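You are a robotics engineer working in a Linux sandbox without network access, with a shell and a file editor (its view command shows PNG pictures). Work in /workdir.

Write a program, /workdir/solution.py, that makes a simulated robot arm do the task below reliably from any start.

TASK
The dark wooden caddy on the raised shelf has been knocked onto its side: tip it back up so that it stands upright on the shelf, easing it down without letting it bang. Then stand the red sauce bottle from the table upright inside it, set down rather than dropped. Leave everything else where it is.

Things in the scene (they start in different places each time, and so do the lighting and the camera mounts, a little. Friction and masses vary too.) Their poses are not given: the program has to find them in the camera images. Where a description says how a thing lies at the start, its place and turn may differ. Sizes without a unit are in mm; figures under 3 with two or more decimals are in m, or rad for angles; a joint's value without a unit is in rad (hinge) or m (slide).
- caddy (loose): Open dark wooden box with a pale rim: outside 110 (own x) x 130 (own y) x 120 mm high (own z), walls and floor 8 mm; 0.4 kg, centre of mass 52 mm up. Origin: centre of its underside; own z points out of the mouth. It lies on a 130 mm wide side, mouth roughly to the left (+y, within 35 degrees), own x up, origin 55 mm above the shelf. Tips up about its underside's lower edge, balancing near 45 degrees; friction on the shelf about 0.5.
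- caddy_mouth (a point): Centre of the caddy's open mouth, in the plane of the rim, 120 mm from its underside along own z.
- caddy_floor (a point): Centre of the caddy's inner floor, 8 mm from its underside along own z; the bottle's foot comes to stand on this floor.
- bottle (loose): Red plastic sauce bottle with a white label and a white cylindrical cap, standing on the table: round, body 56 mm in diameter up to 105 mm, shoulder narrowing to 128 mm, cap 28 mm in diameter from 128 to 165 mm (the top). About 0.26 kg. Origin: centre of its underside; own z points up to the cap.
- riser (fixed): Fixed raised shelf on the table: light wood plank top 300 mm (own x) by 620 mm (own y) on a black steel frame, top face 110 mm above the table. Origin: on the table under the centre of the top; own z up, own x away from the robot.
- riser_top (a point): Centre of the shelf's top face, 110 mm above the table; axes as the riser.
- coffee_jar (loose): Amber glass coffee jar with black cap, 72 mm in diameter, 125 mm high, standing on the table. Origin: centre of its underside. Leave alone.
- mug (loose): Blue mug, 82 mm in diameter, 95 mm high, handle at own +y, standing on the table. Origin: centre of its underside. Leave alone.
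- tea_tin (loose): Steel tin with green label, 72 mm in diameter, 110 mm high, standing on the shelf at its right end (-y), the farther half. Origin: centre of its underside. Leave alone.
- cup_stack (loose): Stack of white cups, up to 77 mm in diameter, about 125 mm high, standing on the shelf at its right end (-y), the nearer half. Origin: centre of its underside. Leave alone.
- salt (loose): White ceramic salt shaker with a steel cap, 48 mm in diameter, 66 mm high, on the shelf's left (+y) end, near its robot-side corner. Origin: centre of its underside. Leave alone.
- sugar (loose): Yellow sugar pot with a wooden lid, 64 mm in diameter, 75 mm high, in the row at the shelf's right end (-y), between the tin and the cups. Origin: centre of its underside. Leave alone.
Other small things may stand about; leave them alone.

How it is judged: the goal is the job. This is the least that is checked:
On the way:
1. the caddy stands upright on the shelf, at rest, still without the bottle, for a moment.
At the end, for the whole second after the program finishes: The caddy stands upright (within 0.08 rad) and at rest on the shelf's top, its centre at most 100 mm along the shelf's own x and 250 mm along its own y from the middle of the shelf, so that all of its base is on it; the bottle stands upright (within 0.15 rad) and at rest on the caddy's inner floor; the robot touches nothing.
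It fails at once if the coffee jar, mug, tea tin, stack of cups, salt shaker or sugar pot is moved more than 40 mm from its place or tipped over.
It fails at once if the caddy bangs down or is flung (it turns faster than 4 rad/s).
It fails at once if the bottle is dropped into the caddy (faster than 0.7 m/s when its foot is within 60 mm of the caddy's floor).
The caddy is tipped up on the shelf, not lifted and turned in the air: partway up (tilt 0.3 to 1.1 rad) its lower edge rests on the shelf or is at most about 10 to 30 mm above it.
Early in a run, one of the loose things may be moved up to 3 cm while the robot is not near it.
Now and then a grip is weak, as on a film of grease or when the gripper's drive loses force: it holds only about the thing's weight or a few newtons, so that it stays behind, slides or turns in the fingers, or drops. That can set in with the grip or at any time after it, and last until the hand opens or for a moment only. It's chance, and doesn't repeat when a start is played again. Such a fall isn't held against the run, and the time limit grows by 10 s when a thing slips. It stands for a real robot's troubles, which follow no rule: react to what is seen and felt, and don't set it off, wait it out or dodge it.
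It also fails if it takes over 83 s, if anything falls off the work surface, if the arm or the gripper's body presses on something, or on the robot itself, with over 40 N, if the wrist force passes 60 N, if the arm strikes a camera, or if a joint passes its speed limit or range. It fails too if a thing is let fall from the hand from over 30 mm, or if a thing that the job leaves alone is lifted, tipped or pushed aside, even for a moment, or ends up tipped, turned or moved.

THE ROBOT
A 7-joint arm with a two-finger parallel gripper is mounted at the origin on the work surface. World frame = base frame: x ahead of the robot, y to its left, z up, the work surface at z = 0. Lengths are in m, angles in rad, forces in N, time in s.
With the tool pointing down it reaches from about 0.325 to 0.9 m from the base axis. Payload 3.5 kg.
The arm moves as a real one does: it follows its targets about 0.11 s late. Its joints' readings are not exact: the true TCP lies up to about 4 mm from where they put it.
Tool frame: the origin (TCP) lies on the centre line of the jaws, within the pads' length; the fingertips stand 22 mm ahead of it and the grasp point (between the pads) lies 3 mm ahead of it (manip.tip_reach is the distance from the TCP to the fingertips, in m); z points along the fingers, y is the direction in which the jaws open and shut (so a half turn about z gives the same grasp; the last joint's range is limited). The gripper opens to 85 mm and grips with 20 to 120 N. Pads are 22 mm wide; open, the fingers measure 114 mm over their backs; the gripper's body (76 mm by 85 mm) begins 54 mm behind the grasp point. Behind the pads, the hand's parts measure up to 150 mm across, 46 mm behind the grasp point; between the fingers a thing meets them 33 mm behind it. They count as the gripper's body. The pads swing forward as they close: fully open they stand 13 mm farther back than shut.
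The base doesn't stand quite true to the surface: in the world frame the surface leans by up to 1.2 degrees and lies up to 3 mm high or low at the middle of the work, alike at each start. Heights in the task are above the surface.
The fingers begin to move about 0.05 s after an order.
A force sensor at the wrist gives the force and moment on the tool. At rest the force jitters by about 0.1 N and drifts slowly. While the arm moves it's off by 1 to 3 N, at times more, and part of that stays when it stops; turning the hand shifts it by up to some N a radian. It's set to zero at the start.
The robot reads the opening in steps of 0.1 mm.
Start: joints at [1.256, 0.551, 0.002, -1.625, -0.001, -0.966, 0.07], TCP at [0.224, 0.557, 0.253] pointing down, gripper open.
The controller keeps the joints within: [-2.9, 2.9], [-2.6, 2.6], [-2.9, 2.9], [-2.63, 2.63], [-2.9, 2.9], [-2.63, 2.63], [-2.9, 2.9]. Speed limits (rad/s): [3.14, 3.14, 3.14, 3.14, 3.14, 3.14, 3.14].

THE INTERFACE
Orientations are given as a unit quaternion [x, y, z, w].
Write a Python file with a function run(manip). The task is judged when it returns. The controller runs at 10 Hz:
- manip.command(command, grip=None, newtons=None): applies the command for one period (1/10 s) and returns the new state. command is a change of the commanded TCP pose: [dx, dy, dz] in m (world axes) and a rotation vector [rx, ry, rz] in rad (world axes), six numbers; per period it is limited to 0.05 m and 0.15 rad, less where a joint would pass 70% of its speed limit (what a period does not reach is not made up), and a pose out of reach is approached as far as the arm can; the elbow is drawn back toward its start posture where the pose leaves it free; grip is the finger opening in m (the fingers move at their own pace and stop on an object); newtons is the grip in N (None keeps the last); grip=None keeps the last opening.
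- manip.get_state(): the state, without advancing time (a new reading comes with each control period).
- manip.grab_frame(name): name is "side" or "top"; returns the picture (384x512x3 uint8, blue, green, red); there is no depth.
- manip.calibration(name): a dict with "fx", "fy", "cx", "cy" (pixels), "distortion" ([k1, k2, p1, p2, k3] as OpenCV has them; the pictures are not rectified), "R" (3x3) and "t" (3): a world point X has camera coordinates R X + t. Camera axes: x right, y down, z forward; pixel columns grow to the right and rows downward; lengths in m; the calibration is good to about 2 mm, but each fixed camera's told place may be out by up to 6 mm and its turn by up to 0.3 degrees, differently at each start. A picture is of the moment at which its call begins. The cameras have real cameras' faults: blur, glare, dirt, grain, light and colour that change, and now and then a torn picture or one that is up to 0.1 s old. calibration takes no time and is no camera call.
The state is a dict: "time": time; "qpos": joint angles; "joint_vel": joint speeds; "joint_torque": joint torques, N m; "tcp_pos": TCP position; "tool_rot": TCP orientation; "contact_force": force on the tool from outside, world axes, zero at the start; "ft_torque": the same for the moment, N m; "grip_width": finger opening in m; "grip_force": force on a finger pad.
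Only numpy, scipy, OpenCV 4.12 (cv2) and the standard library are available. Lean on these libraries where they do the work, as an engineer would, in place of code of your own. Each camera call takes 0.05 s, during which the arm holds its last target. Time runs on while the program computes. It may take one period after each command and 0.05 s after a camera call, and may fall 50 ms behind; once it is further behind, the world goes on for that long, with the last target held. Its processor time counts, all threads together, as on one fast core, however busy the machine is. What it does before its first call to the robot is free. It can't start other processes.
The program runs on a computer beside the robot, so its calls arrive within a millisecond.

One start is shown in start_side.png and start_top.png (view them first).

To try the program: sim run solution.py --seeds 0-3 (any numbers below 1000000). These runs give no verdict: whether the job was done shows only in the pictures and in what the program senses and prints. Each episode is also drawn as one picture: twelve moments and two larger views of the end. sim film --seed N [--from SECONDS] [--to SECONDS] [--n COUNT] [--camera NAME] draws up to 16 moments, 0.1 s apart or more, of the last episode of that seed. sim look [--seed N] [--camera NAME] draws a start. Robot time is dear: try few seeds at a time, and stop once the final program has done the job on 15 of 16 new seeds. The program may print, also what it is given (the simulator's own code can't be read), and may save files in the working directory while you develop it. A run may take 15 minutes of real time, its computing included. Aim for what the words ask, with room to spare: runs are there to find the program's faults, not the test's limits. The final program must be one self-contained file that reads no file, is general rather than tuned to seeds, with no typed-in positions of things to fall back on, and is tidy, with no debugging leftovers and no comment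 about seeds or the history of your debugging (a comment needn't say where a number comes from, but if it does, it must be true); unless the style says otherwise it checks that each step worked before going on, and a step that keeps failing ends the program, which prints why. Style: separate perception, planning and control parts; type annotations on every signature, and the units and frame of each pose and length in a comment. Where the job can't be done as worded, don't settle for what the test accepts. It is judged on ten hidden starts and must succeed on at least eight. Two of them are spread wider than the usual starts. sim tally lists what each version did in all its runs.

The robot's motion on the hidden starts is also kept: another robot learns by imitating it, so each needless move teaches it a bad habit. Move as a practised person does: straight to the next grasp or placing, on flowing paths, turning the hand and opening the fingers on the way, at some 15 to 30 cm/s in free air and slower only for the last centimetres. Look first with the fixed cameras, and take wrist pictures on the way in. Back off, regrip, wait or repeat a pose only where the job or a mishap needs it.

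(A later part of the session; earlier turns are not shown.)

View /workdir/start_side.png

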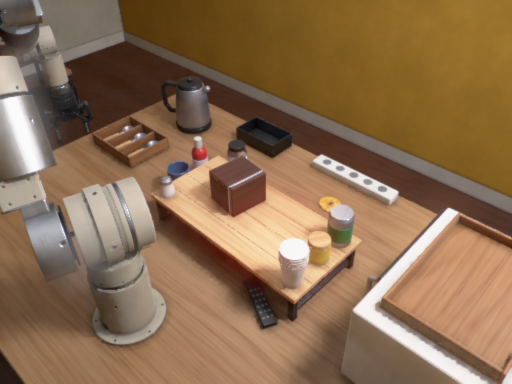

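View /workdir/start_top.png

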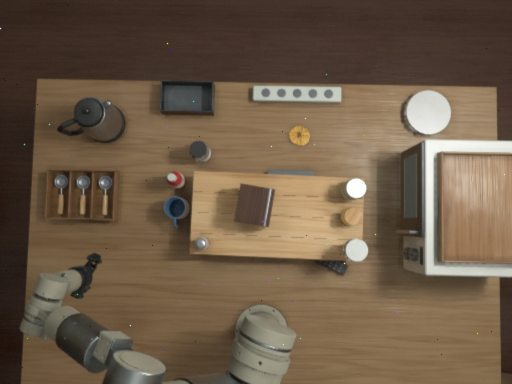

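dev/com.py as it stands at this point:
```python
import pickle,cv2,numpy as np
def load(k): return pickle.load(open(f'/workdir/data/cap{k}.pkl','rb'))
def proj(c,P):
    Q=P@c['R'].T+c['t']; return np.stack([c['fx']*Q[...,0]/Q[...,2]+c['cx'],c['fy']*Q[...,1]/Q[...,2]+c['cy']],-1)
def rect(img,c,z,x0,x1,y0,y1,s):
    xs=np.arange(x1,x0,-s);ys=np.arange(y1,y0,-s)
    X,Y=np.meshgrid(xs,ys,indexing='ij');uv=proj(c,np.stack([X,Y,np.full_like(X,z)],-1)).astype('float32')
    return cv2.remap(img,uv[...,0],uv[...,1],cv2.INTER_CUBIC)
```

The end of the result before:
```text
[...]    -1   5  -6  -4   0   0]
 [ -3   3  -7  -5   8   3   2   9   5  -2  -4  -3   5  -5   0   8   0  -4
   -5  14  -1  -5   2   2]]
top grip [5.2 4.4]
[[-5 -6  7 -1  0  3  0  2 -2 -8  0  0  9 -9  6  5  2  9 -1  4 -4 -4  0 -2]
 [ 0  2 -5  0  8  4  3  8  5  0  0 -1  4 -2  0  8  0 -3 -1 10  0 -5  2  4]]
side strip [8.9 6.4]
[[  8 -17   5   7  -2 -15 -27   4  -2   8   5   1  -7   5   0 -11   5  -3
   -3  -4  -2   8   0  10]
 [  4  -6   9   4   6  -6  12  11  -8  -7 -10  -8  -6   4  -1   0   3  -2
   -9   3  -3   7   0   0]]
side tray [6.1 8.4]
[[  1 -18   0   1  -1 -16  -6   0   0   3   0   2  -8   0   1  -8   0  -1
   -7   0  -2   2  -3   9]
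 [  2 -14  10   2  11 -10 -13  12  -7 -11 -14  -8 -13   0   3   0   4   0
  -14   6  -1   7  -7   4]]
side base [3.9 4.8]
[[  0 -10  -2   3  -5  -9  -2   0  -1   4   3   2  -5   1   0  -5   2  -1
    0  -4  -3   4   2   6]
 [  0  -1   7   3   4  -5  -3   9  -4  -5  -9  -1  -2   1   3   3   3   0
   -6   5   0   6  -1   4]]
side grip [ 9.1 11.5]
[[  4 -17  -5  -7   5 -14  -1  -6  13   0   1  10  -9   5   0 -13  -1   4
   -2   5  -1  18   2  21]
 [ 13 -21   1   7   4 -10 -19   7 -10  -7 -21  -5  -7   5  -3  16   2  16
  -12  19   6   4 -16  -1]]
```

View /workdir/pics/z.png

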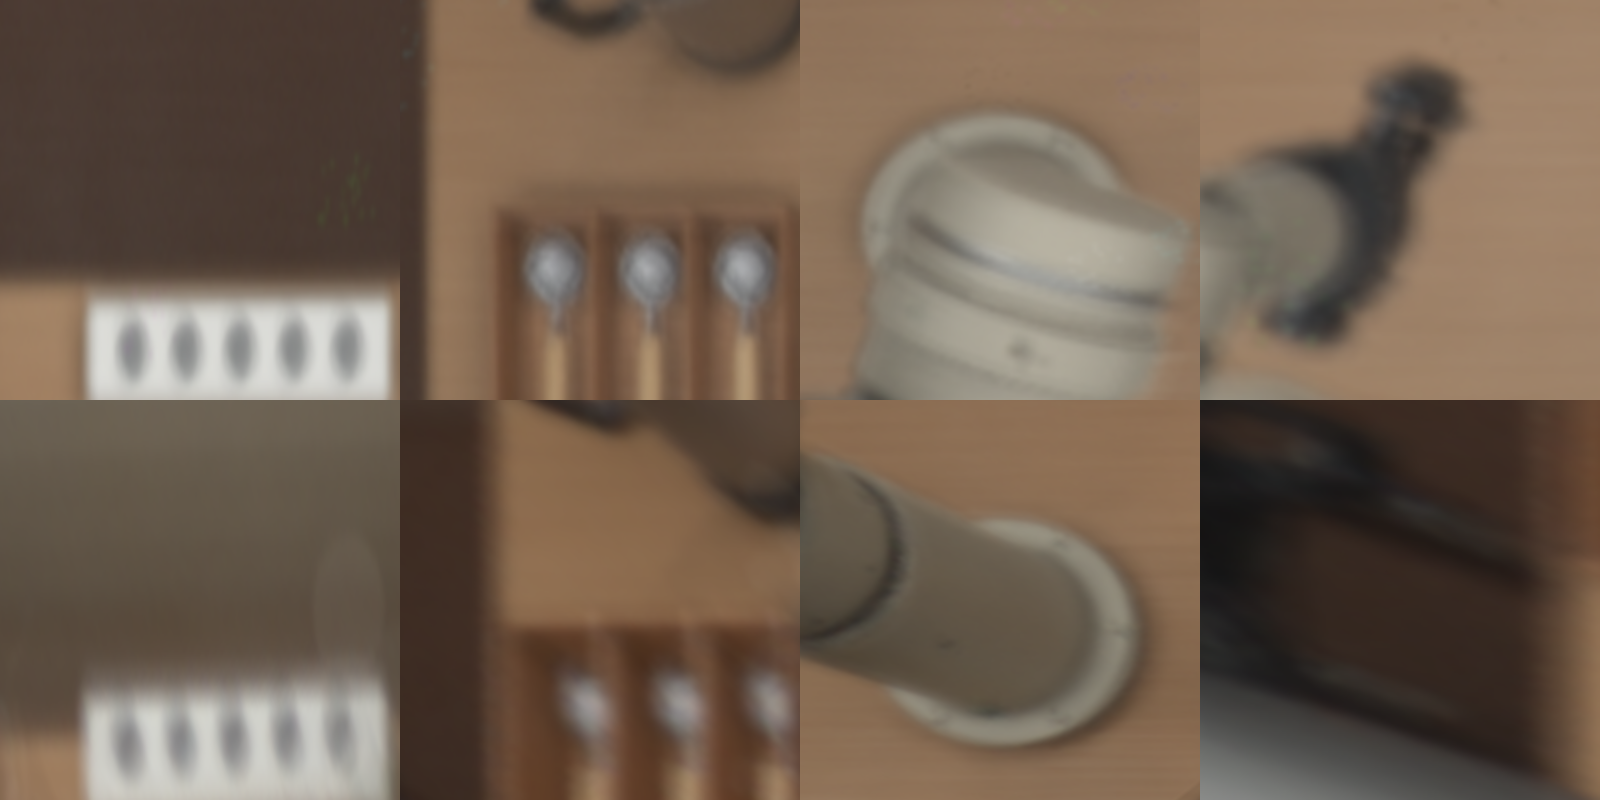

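```bash
cd /workdir/dev; cat > fl.py <<'E'
from com import *
T=[];
for k in range(0,24,2):
    d=load(k)
    for cam in('top','side'):
        im=np.median(d[cam],0).astype('uint8')
        r=rect(im,d['cal'][cam],0.012,-0.13,0.13,-0.13,0.13,0.001)
        l=np.log(r.astype('float32')+8); f=l[...,0]-l[...,2]
        f=np.clip((f-np.median(f))*300+100,0,255).astype('uint8')
        T+= [r,cv2.cvtColor(f,cv2.COLOR_GRAY2BGR)]
T=[t[:260,:260] for t in T]
cv2.imwrite('../pics/z.png',np.vstack([np.hstack(T[i:i+8]) for i in range(0,48,8)]))
E
python3 fl.py
```

View /workdir/pics/z.png

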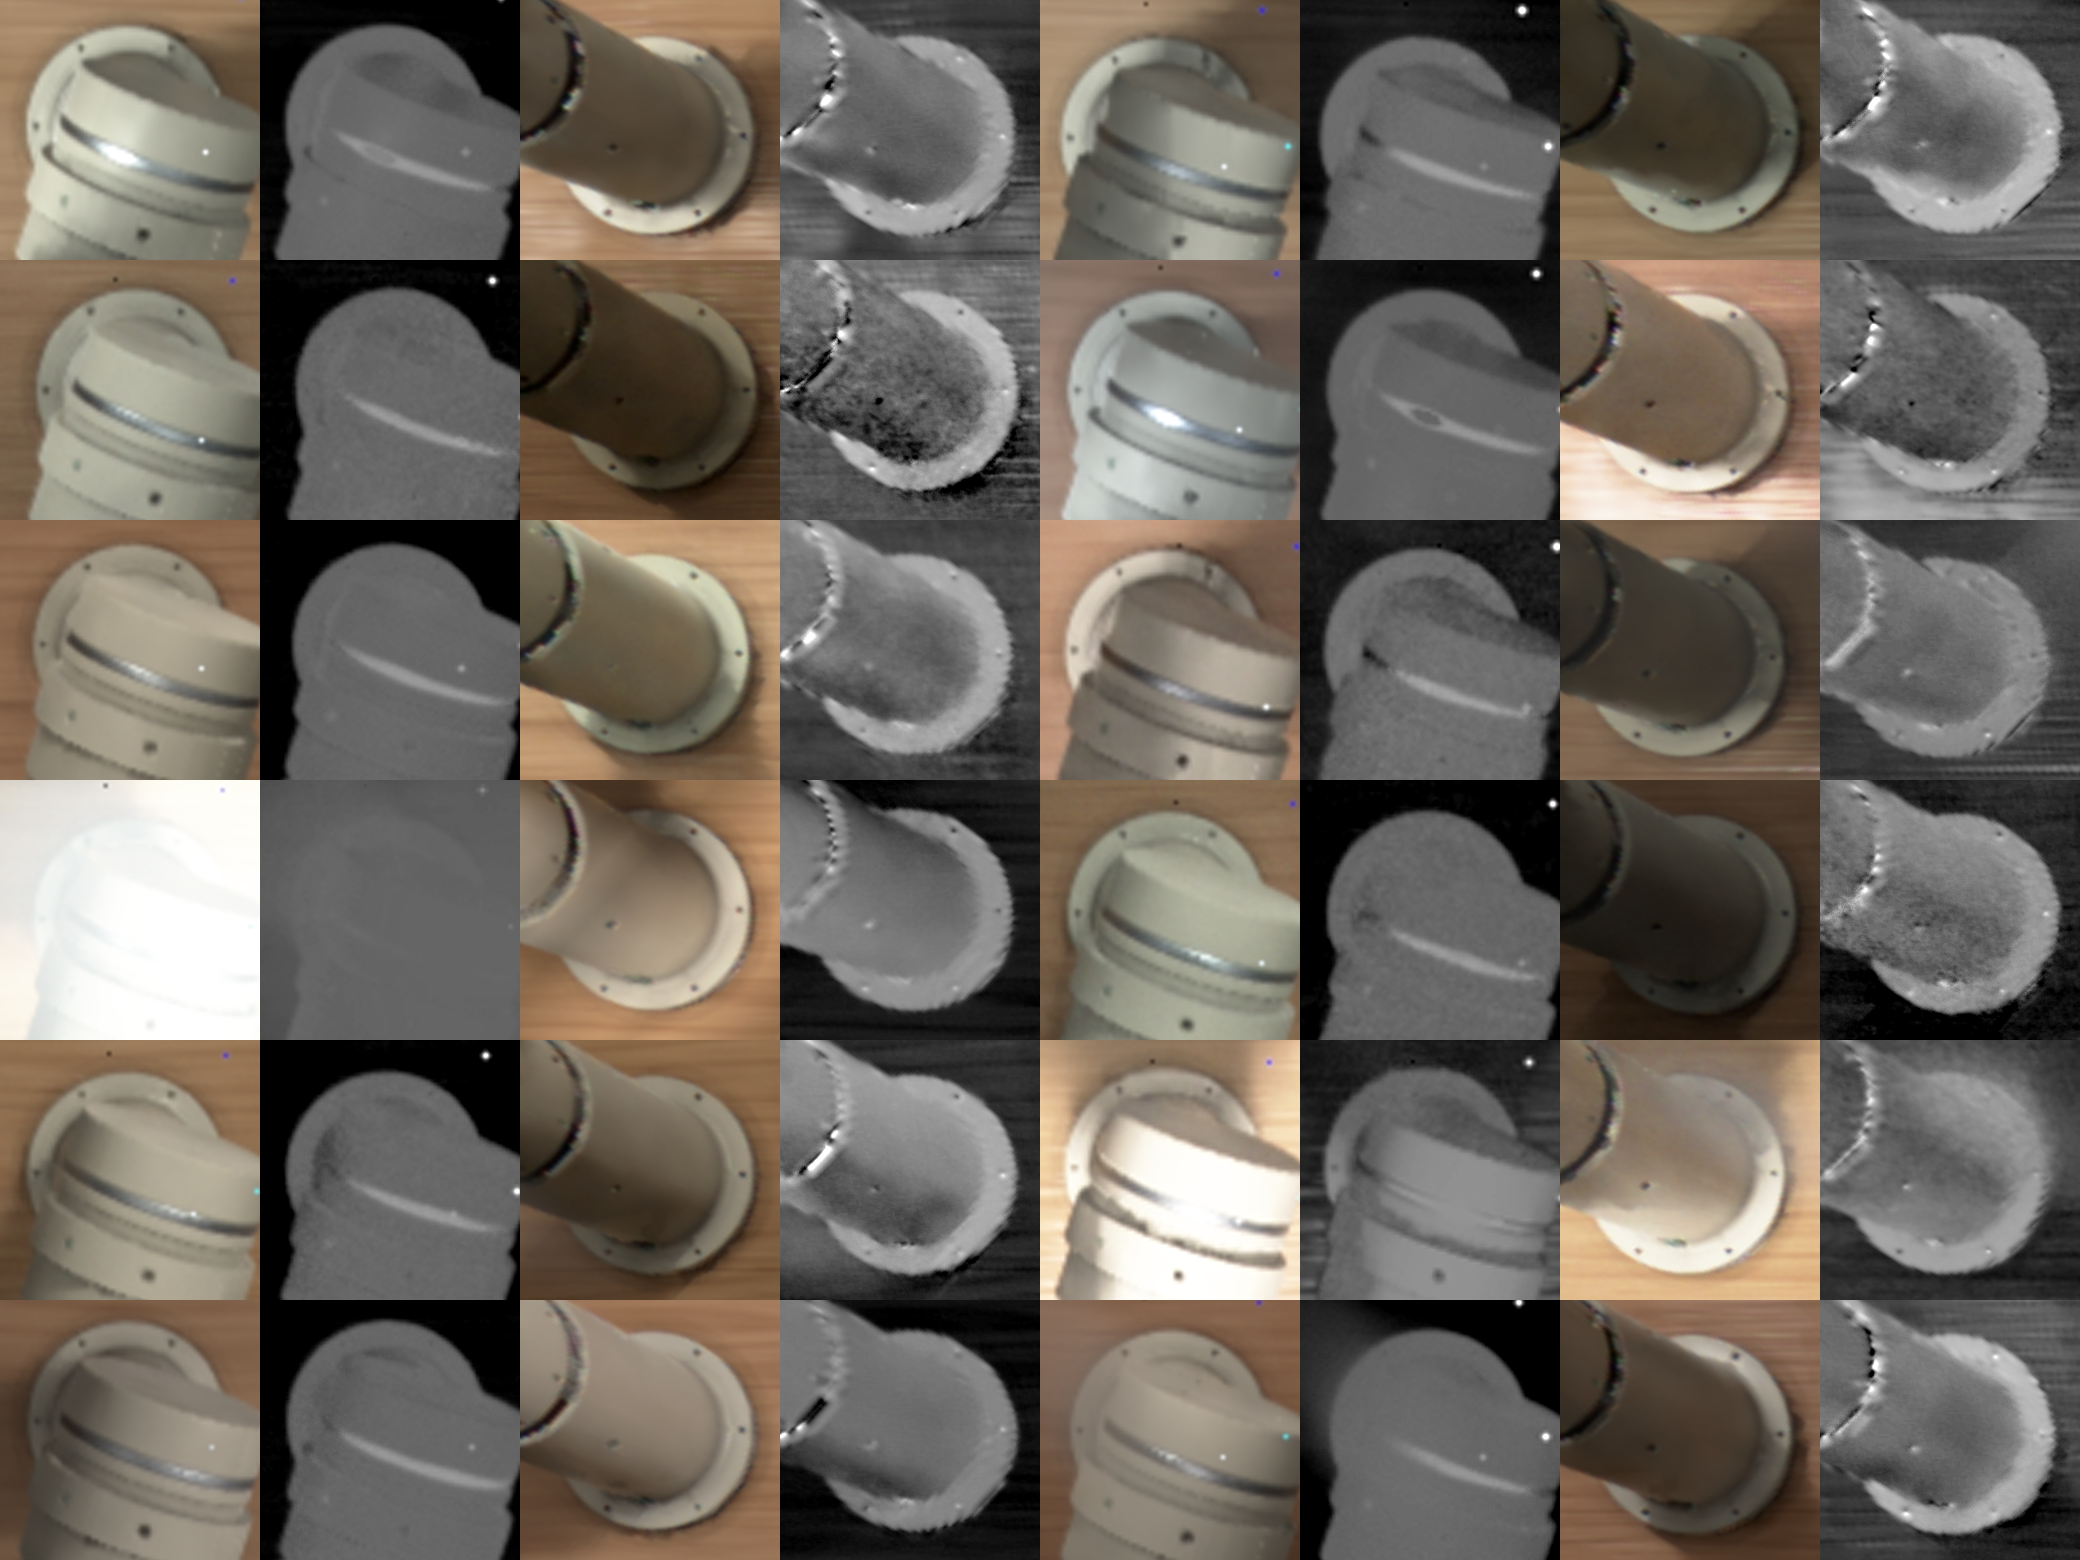

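```bash
cd /workdir/dev; cat > m2.py <<'E'
from com import *
for cam in('top','side'):
    T=[load(k)[cam][0] for k in range(12,24)]
    cv2.imwrite(f'../pics/m_{cam}.png',np.vstack([np.hstack(T[i:i+3]) for i in range(0,12,3)]))
E
python3 m2.py
```

View /workdir/pics/m_top.png

View /workdir/pics/m_side.png

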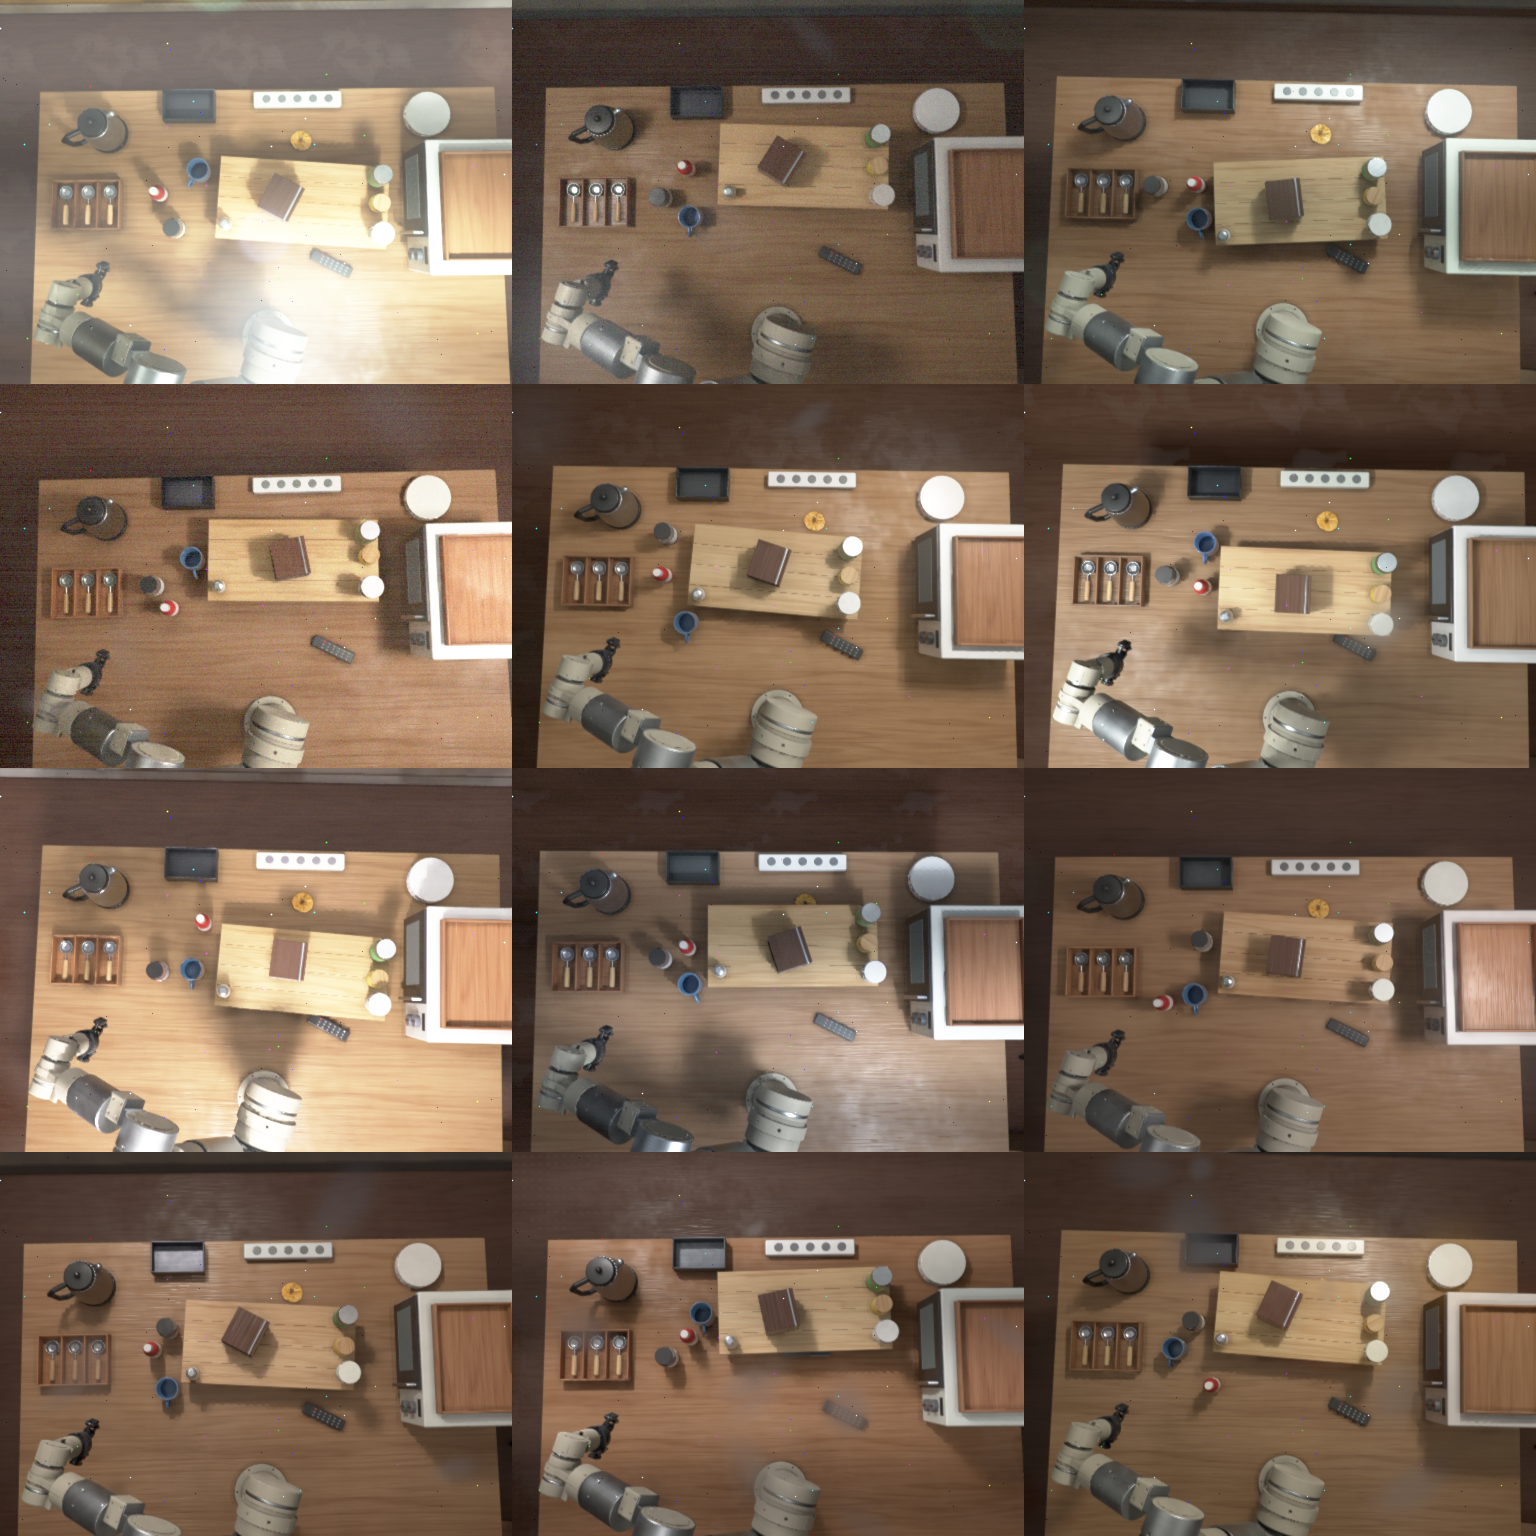

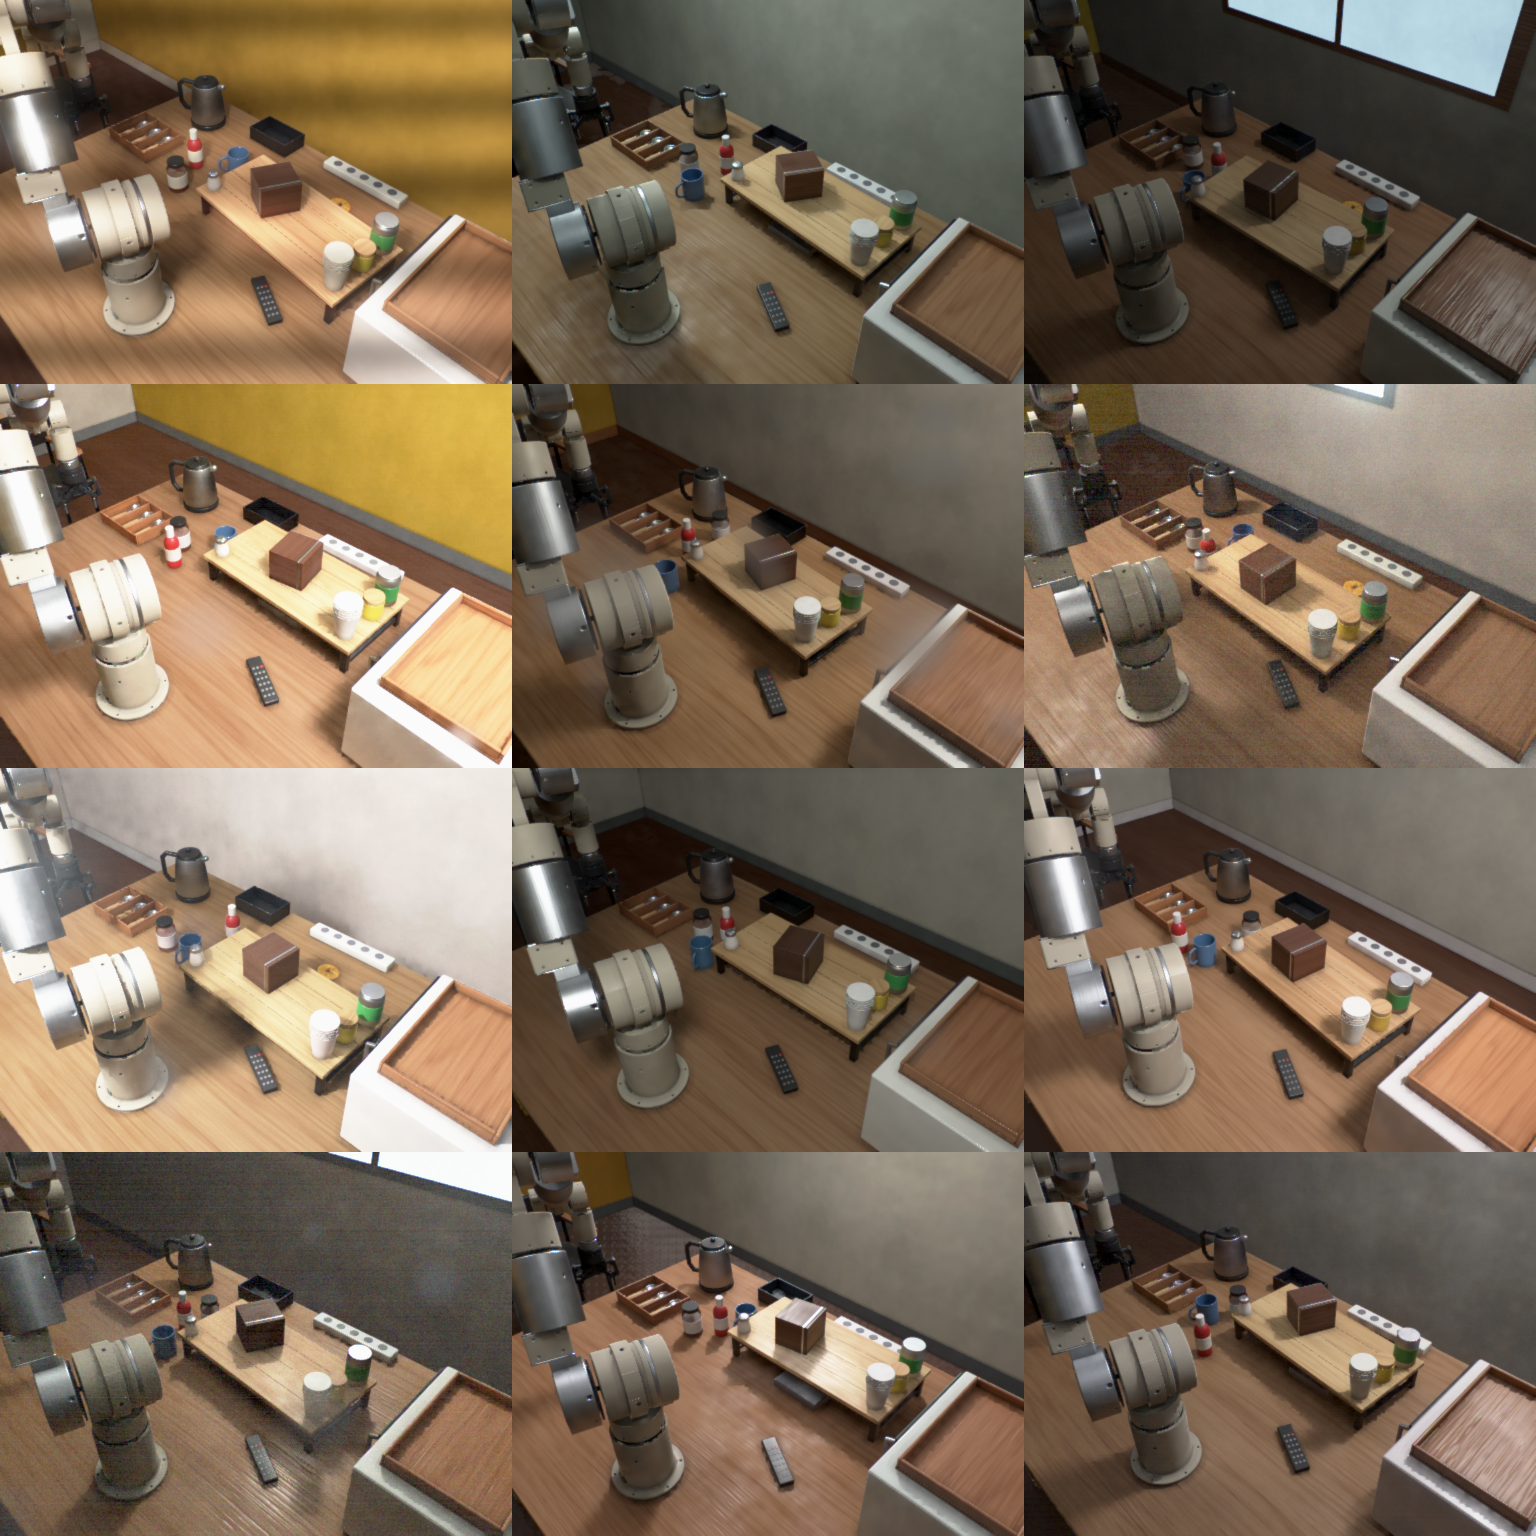

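```bash
cd /workdir/dev; cat > p0.py <<'E'
from __future__ import annotations
import itertools, math
from dataclasses import dataclass, field, replace
from typing import Any, Callable, Iterator, Sequence
import cv2
import numpy as np
from scipy.optimize import least_squares
from scipy.spatial.transform import Rotation
cv2.setNumThreads(1)
Array=np.ndarray
SHELF_Z=0.110
def box(sx,sy,z0,z1): return np.array(list(itertools.product((-sx/2,sx/2),(-sy/2,sy/2),(z0,z1))))
def prism(r,z0,z1,n=32):
    a=np.linspace(0,2*np.pi,n,endpoint=False)
    return np.vstack([np.column_stack([r*np.cos(a),r*np.sin(a),np.full(n,z)]) for z in(z0,z1)])
def place(points,pose):
    c,s=math.cos(pose[2]),math.sin(pose[2])
    return points@np.array([[c,s,0],[-s,c,0],[0,0,1]])+[pose[0],pose[1],0]
@dataclass
class Camera:
    focal:Array; centre:Array; rot:Array; pos:Array
    def project(self,p):
        q=(p-self.pos)@self.rot.T
        return q[...,:2]/q[...,2:]*self.focal+self.centre
    def nudged(self,e):
        return replace(self,rot=cv2.Rodrigues(e[3:])[0]@self.rot,pos=self.pos+e[:3])
def mkcam(c): return Camera(np.array([c['fx'],c['fy']]),np.array([c['cx'],c['cy']]),c['R'],-c['R'].T@c['t'])
def sample(im,px):
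    f=px.reshape(-1,px.shape[-2],2).astype(np.float32)
    return cv2.remap(im,f,None,cv2.INTER_LINEAR,borderMode=cv2.BORDER_REPLICATE).reshape(px.shape[:-1]+im.shape[2:])
def outline(shape,pose,cam,spacing):
    px=cam.project(place(shape,pose))
    ring=cv2.convexHull(px.astype(np.float32),returnPoints=False).ravel()
    ring=np.append(ring,ring[0])
    edge=np.diff(px[ring],axis=0); ln=np.linalg.norm(edge,axis=1); run=np.append(0,np.cumsum(ln))
    at=np.arange(spacing/2,run[-1],spacing); k=np.searchsorted(run,at)-1
    pts=shape[ring[k]]+((at-run[k])/ln[k])[:,None]*(shape[ring[k+1]]-shape[ring[k]])
    return pts,edge[k][:,::-1]*[1,-1]/ln[k,None]
def slope(f,s):
    f=cv2.GaussianBlur(f,(0,0),s)
    g=np.dstack([cv2.Sobel(f,cv2.CV_32F,1,0),cv2.Sobel(f,cv2.CV_32F,0,1)])
    m=cv2.magnitude(g[...,0],g[...,1])
    return g/(m+cv2.blur(m,(31,31))+1e-3)[...,None]
class View:
    def __init__(s,cam,img):
        s.cam=cam; s.img=img; f=img.astype(np.float32); b,g,r=cv2.split(f)
        s.wood=g-0.7*b
        s.grey=np.log(b+8)-np.log(r+8)
        s.slope=slope(s.wood,2.0)
def search(views,shape,sign,places,yaws,n=40):
    best=(-9,None); mid=places.mean(0); off=np.column_stack([places,np.zeros(len(places))]).astype(np.float32)
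    for yaw in yaws:
        sc=0
        for v in views:
            px=v.cam.project(place(shape,(*mid,yaw)))
            pts,nrm=outline(shape,(*mid,yaw),v.cam,2*np.ptp(px,axis=0).sum()/n)
            q=((place(pts,(0,0,yaw))-v.cam.pos)@v.cam.rot.T).astype(np.float32); o=(off@v.cam.rot.T).astype(np.float32)
            z=q[None,:,2]+o[:,None,2]
            uv=[(q[None,:,i]+o[:,None,i])/z*np.float32(v.cam.focal[i])+np.float32(v.cam.centre[i]) for i in(0,1)]
            g=cv2.remap(v.slope,*uv,cv2.INTER_LINEAR)
            sc=sc+sign*g.reshape(len(places),-1)@nrm.ravel().astype(np.float32)/len(pts)/len(views)
        i=sc.argmax()
        if sc[i]>best[0]: best=(sc[i],np.array([*places[i],yaw]))
    return best
def grid(c,hx,hy,st):
    g=np.mgrid[-hx:hx+1e-6:st,-hy:hy+1e-6:st].reshape(2,-1).T
    return place(np.column_stack([g,np.zeros(len(g))]),c)[:,:2]
def edges(im,px,nrm,reach):
    st=np.arange(-reach-1,reach+1.01,0.25); tan=nrm[:,::-1]*[1,-1]
    prof=sum(sample(im,(px+k*tan)[:,None]+st[None,:,None]*nrm[:,None]) for k in(-1,0,1))/3
    rise=cv2.GaussianBlur(prof[:,8:]-prof[:,:-8],(7,1),1.5)
    i=rise.argmax(1); h=rise.max(1)
    w=np.clip(h/(max(np.percentile(h,70),1e-6)),0,1)*((i>0)&(i<rise.shape[1]-1))
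    return px+st[4:-4][i,None]*nrm,w
SHELF=box(.3,.62,SHELF_Z,SHELF_Z)[::2]; LY=box(.13,.12,SHELF_Z,SHELF_Z+.11)
E
cat > t0.py <<'E'
from com import load
from p0 import *
import time,pickle
ARC={'top':(-55,90),'side':(-215,-5)}
out=[];T=[];obs_all=[]
for k in range(24):
    d=load(k); t0=time.process_time()
    V={n:View(mkcam(d['cal'][n]),np.median(d[n],0).astype('uint8')) for n in('top','side')}
    t1=time.process_time()
    s1,sh=search(V.values(),SHELF,-1,grid((.6,0,0),.2,.22,.012),np.radians(np.arange(-16,17,2)))
    s2,cd=search(V.values(),LY,1,grid(sh,.13,.26,.008),np.radians(np.arange(-42,43,6)))
    t2=time.process_time()
    FL=prism(.102,0,.012,48)
    x=np.r_[np.zeros(12),sh,cd,0,0,0]
    def cams(x): return [V[n].cam.nudged(x[6*i:6*i+6]) for i,n in enumerate(V)]
    def world(x,j,p):
        if j==0: return p
        q=place(p,x[9+3*j:12+3*j]); return (q-[.55,0,0])@cv2.Rodrigues(np.r_[x[18:20],0])[0].T+[.55,0,x[20]]
    for reach in(6,3,2):
        obs=[]
        for i,(n,c) in enumerate(zip(V,cams(x))):
            for j,(shape,im,sp) in enumerate(((FL,-V[n].grey,2),(SHELF,-V[n].wood,6),(LY,V[n].wood,2.5))):
                p,nr=outline(shape,(0,0,0) if j==0 else x[9+3*j:12+3*j],c,sp)
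                if j==0:
                    m=(np.degrees(np.arctan2(p[:,1],p[:,0]))-ARC[n][0])%360<ARC[n][1]-ARC[n][0]; p=p[m];nr=nr[m]
                e,w=edges(im,c.project(world(x,j,p)),nr,reach); obs.append((i,j,p,nr,e,w))
        def res(x):
            C=cams(x); r=np.concatenate([w*((C[i].project(world(x,j,p))-e)*nr).sum(1) for i,j,p,nr,e,w in obs])
            return np.r_[r/(1+(r/0.7)**2)**.35,x[:12]/np.tile([.003]*3+[.003]*3,2),x[18:]/[.02,.02,.01]]
        x=least_squares(res,x,method='lm',x_scale='jac',max_nfev=6).x
    t3=time.process_time()
    C=cams(x)
    sh_top=(C[0].project(np.zeros(3))-V['top'].cam.project(np.zeros(3)))*3.8
    print(k,'%.2f %.2f'%(s1,s2),x[12:18].round(3),(x[18:]*1000).round(1),sh_top.round(0),np.round([t1-t0,t2-t1,t3-t2],2),[round(float(np.median(((e-C[i].project(world(x,j,p)))*nr).sum(1))),2) for i,j,p,nr,e,w in obs])
    out.append(x)
    if k%2==0:
      for i,n in enumerate(V):
        im=cv2.resize(V[n].img,None,fx=2,fy=2,interpolation=cv2.INTER_CUBIC)
        for ii,j,p,nr,e,w in obs:
            if ii==i:
                for q in C[i].project(world(x,j,p)): cv2.circle(im,tuple(int(a) for a in q*2+.5+.5),1,(0,255,0),-1)
        T.append(im[200:700,300:800] if i==0 else im[220:720,160:810])
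out=np.array(out); print(out.mean(0).round(4),out.std(0).round(4))
cv2.imwrite('../pics/z.png',np.vstack([np.hstack(T[i:i+4]) for i in range(0,16,4)]))
E
OMP_NUM_THREADS=1 python3 t0.py
```

View /workdir/pics/z.png

```text
0 0.48 0.65 [ 0.457 -0.057 -0.08   0.478  0.03   0.01 ] [-12.7 -11.2  -9.5] [-4. -2.] [0.06 0.08 0.17] [-0.0, 0.23, 0.01, -0.38, 0.2, -0.05]
1 0.60 0.62 [ 0.622 -0.136 -0.067  0.66  -0.073 -0.552] [-17.7 -11.4  -1. ] [-2. -3.] [0.06 0.07 0.16] [0.03, 0.22, 0.01, -1.19, 0.0, -0.27]
2 0.55 0.66 [ 0.578 -0.144  0.074  0.582 -0.096 -0.12 ] [-10.2 -55.6 -13.6] [-8. 10.] [0.05 0.08 0.16] [-0.23, 0.21, -0.44, -0.24, 0.21, 0.02]
3 0.56 0.62 [ 0.56  -0.153 -0.07   0.597 -0.114 -0.462] [-14.3 -37.   -9.6] [-6.  4.] [0.05 0.09 0.16] [-0.24, -0.01, 0.24, -0.18, 0.2, 0.01]
4 0.58 0.56 [ 0.579 -0.062  0.014  0.578 -0.018 -0.381] [-18.1 -14.4  -8.8] [5. 2.] [0.05 0.07 0.16] [-0.19, 0.24, 0.17, -0.29, 0.02, -0.02]
5 0.58 0.65 [ 0.449 -0.043 -0.024  0.498  0.022 -0.272] [ -7.5 -26.2  -6.6] [3. 3.] [0.06 0.07 0.16] [-0.19, 0.2, 0.01, -0.23, 0.27, -0.04]
6 0.59 0.72 [ 0.5   -0.143 -0.037  0.502 -0.105 -0.523] [ -8.  -19.   -5.7] [-2.  3.] [0.05 0.07 0.16] [-0.11, 0.08, -0.07, -0.36, 1.42, -0.07]
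7 0.59 0.56 [ 0.548 -0.028  0.044  0.585  0.022 -0.173] [ -0.9 -38.6  -3.8] [5. 5.] [0.05 0.07 0.15] [-0.21, 0.21, 0.01, -0.23, 0.3, -0.21]
8 0.56 0.57 [ 0.56  -0.007 -0.041  0.541  0.078  0.131] [-12.3 -16.6  -9.8] [ 2. -3.] [0.05 0.07 0.15] [0.01, 0.05, 0.01, -0.17, 0.27, -0.23]
9 0.48 0.57 [ 0.59  -0.111  0.045  0.585 -0.026  0.307] [-13.2 -12.   -1. ] [-3. -5.] [0.05 0.07 0.15] [-0.01, 0.19, -0.23, 0.03, 0.02, -0.25]
10 0.54 0.70 [ 0.56  -0.154 -0.057  0.556 -0.128  0.127] [-12.3 -35.1  -6.8] [-4.  2.] [0.05 0.07 0.16] [-0.23, -0.01, 0.03, -0.54, 0.25, 0.01]
11 0.51 0.66 [ 0.463 -0.021 -0.048  0.481  0.011 -0.481] [  1.8 -17.5  -5.4] [-7.  2.] [0.05 0.07 0.16] [0.0, 0.01, 0.04, -0.48, 0.04, -0.01]
12 0.52 0.67 [ 0.498 -0.13  -0.072  0.513 -0.045 -0.497] [-12.7 -30.3  -0. ] [-1.  8.] [0.05 0.05 0.11] [-0.25, 0.24, -0.24, -0.27, 0.23, 0.02]
13 0.51 0.52 [ 0.623 -0.102 -0.034  0.631 -0.018 -0.566] [-12.6 -11.5 -10.9] [ -8. -10.] [0.04 0.05 0.11] [-0.02, 0.24, 0.19, -0.22, 0.06, 0.0]
14 0.61 0.63 [ 0.485 -0.052  0.064  0.485  0.009  0.14 ] [-11.6  -9.7  -5.9] [-3.  5.] [0.03 0.05 0.13] [-0.01, 0.24, 0.02, -0.24, 0.01, -0.01]
15 0.63 0.68 [ 0.602 -0.096 -0.022  0.598 -0.076  0.181] [ -7.1 -18.3   0.8] [6. 8.] [0.04 0.05 0.16] [-0.02, 0.0, 0.01, -0.32, 0.24, -0.24]
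16 0.61 0.54 [ 0.541  0.018 -0.068  0.562  0.044 -0.31 ] [ -6.3 -10.9 -11.4] [-3.  5.] [0.05 0.05 0.11] [-0.04, 0.17, 0.01, -0.22, 0.06, 0.0]
17 0.60 0.69 [ 0.475 -0.045 -0.021  0.46   0.001 -0.03 ] [-15.2 -10.9  -2.3] [-8. 11.] [0.05 0.07 0.14] [0.02, 0.04, 0.19, -0.48, 0.08, -0.24]
18 0.55 0.71 [ 0.473 -0.128 -0.069  0.513 -0.069 -0.114] [-14.6 -33.5  -5.2] [-4. -1.] [0.04 0.05 0.14] [-0.02, -0.01, -0.23, -0.52, 0.26, -0.0]
19 0.62 0.68 [ 0.577 -0.074  0.004  0.558 -0.054  0.315] [ -7.  -37.8  -3.5] [8. 5.] [0.04 0.05 0.11] [-0.18, 0.11, 0.21, -0.23, 0.33, -0.04]
20 0.55 0.61 [ 0.549 -0.075 -0.062  0.547  0.001 -0.14 ] [-4.9 -8.8 -5.9] [-4. -6.] [0.04 0.05 0.11] [-0.01, -0.01, 0.0, -0.4, 0.01, -0.03]
21 0.42 0.41 [ 0.54  -0.036 -0.066  0.579  0.049 -0.506] [-14.1  -9.1  -4.4] [-9. -4.] [0.04 0.05 0.11] [0.04, 0.2, 0.04, -0.36, -0.0, -0.24]
22 0.58 0.50 [ 0.652 -0.093  0.022  0.637 -0.     0.211] [-16.  -13.   -3.1] [-2.  2.] [0.04 0.07 0.14] [-0.14, 0.18, 0.04, -0.43, 0.04, -0.04]
23 0.57 0.51 [ 0.614 -0.044 -0.061  0.648  0.035 -0.415] [-11.1 -11.3  -5.8] [-1.  1.] [0.05 0.07 0.13] [-0.02, 0.02, 0.02, -0.2, 0.03, -0.24]
[ 3.000e-04 -5.000e-04 -1.900e-03 -5.000e-04 -8.000e-04  2.000e-04
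 -2.000e-04 -1.900e-03  4.000e-04  7.000e-04 -1.300e-03  8.000e-04
  5.456e-01 -7.990e-02 -2.630e-02  5.572e-01 -2.160e-02 -1.717e-01
 -1.080e-02 -2.080e-02 -5.800e-03] [0.0011 0.001  0.001  0.002  0.0018 0.0009 0.0012 0.0014 0.0008 0.0019
 0.0017 0.0008 0.0574 0.0489 0.0462 0.0558 0.0557 0.2907 0.0049 0.0125
 0.0037]
```

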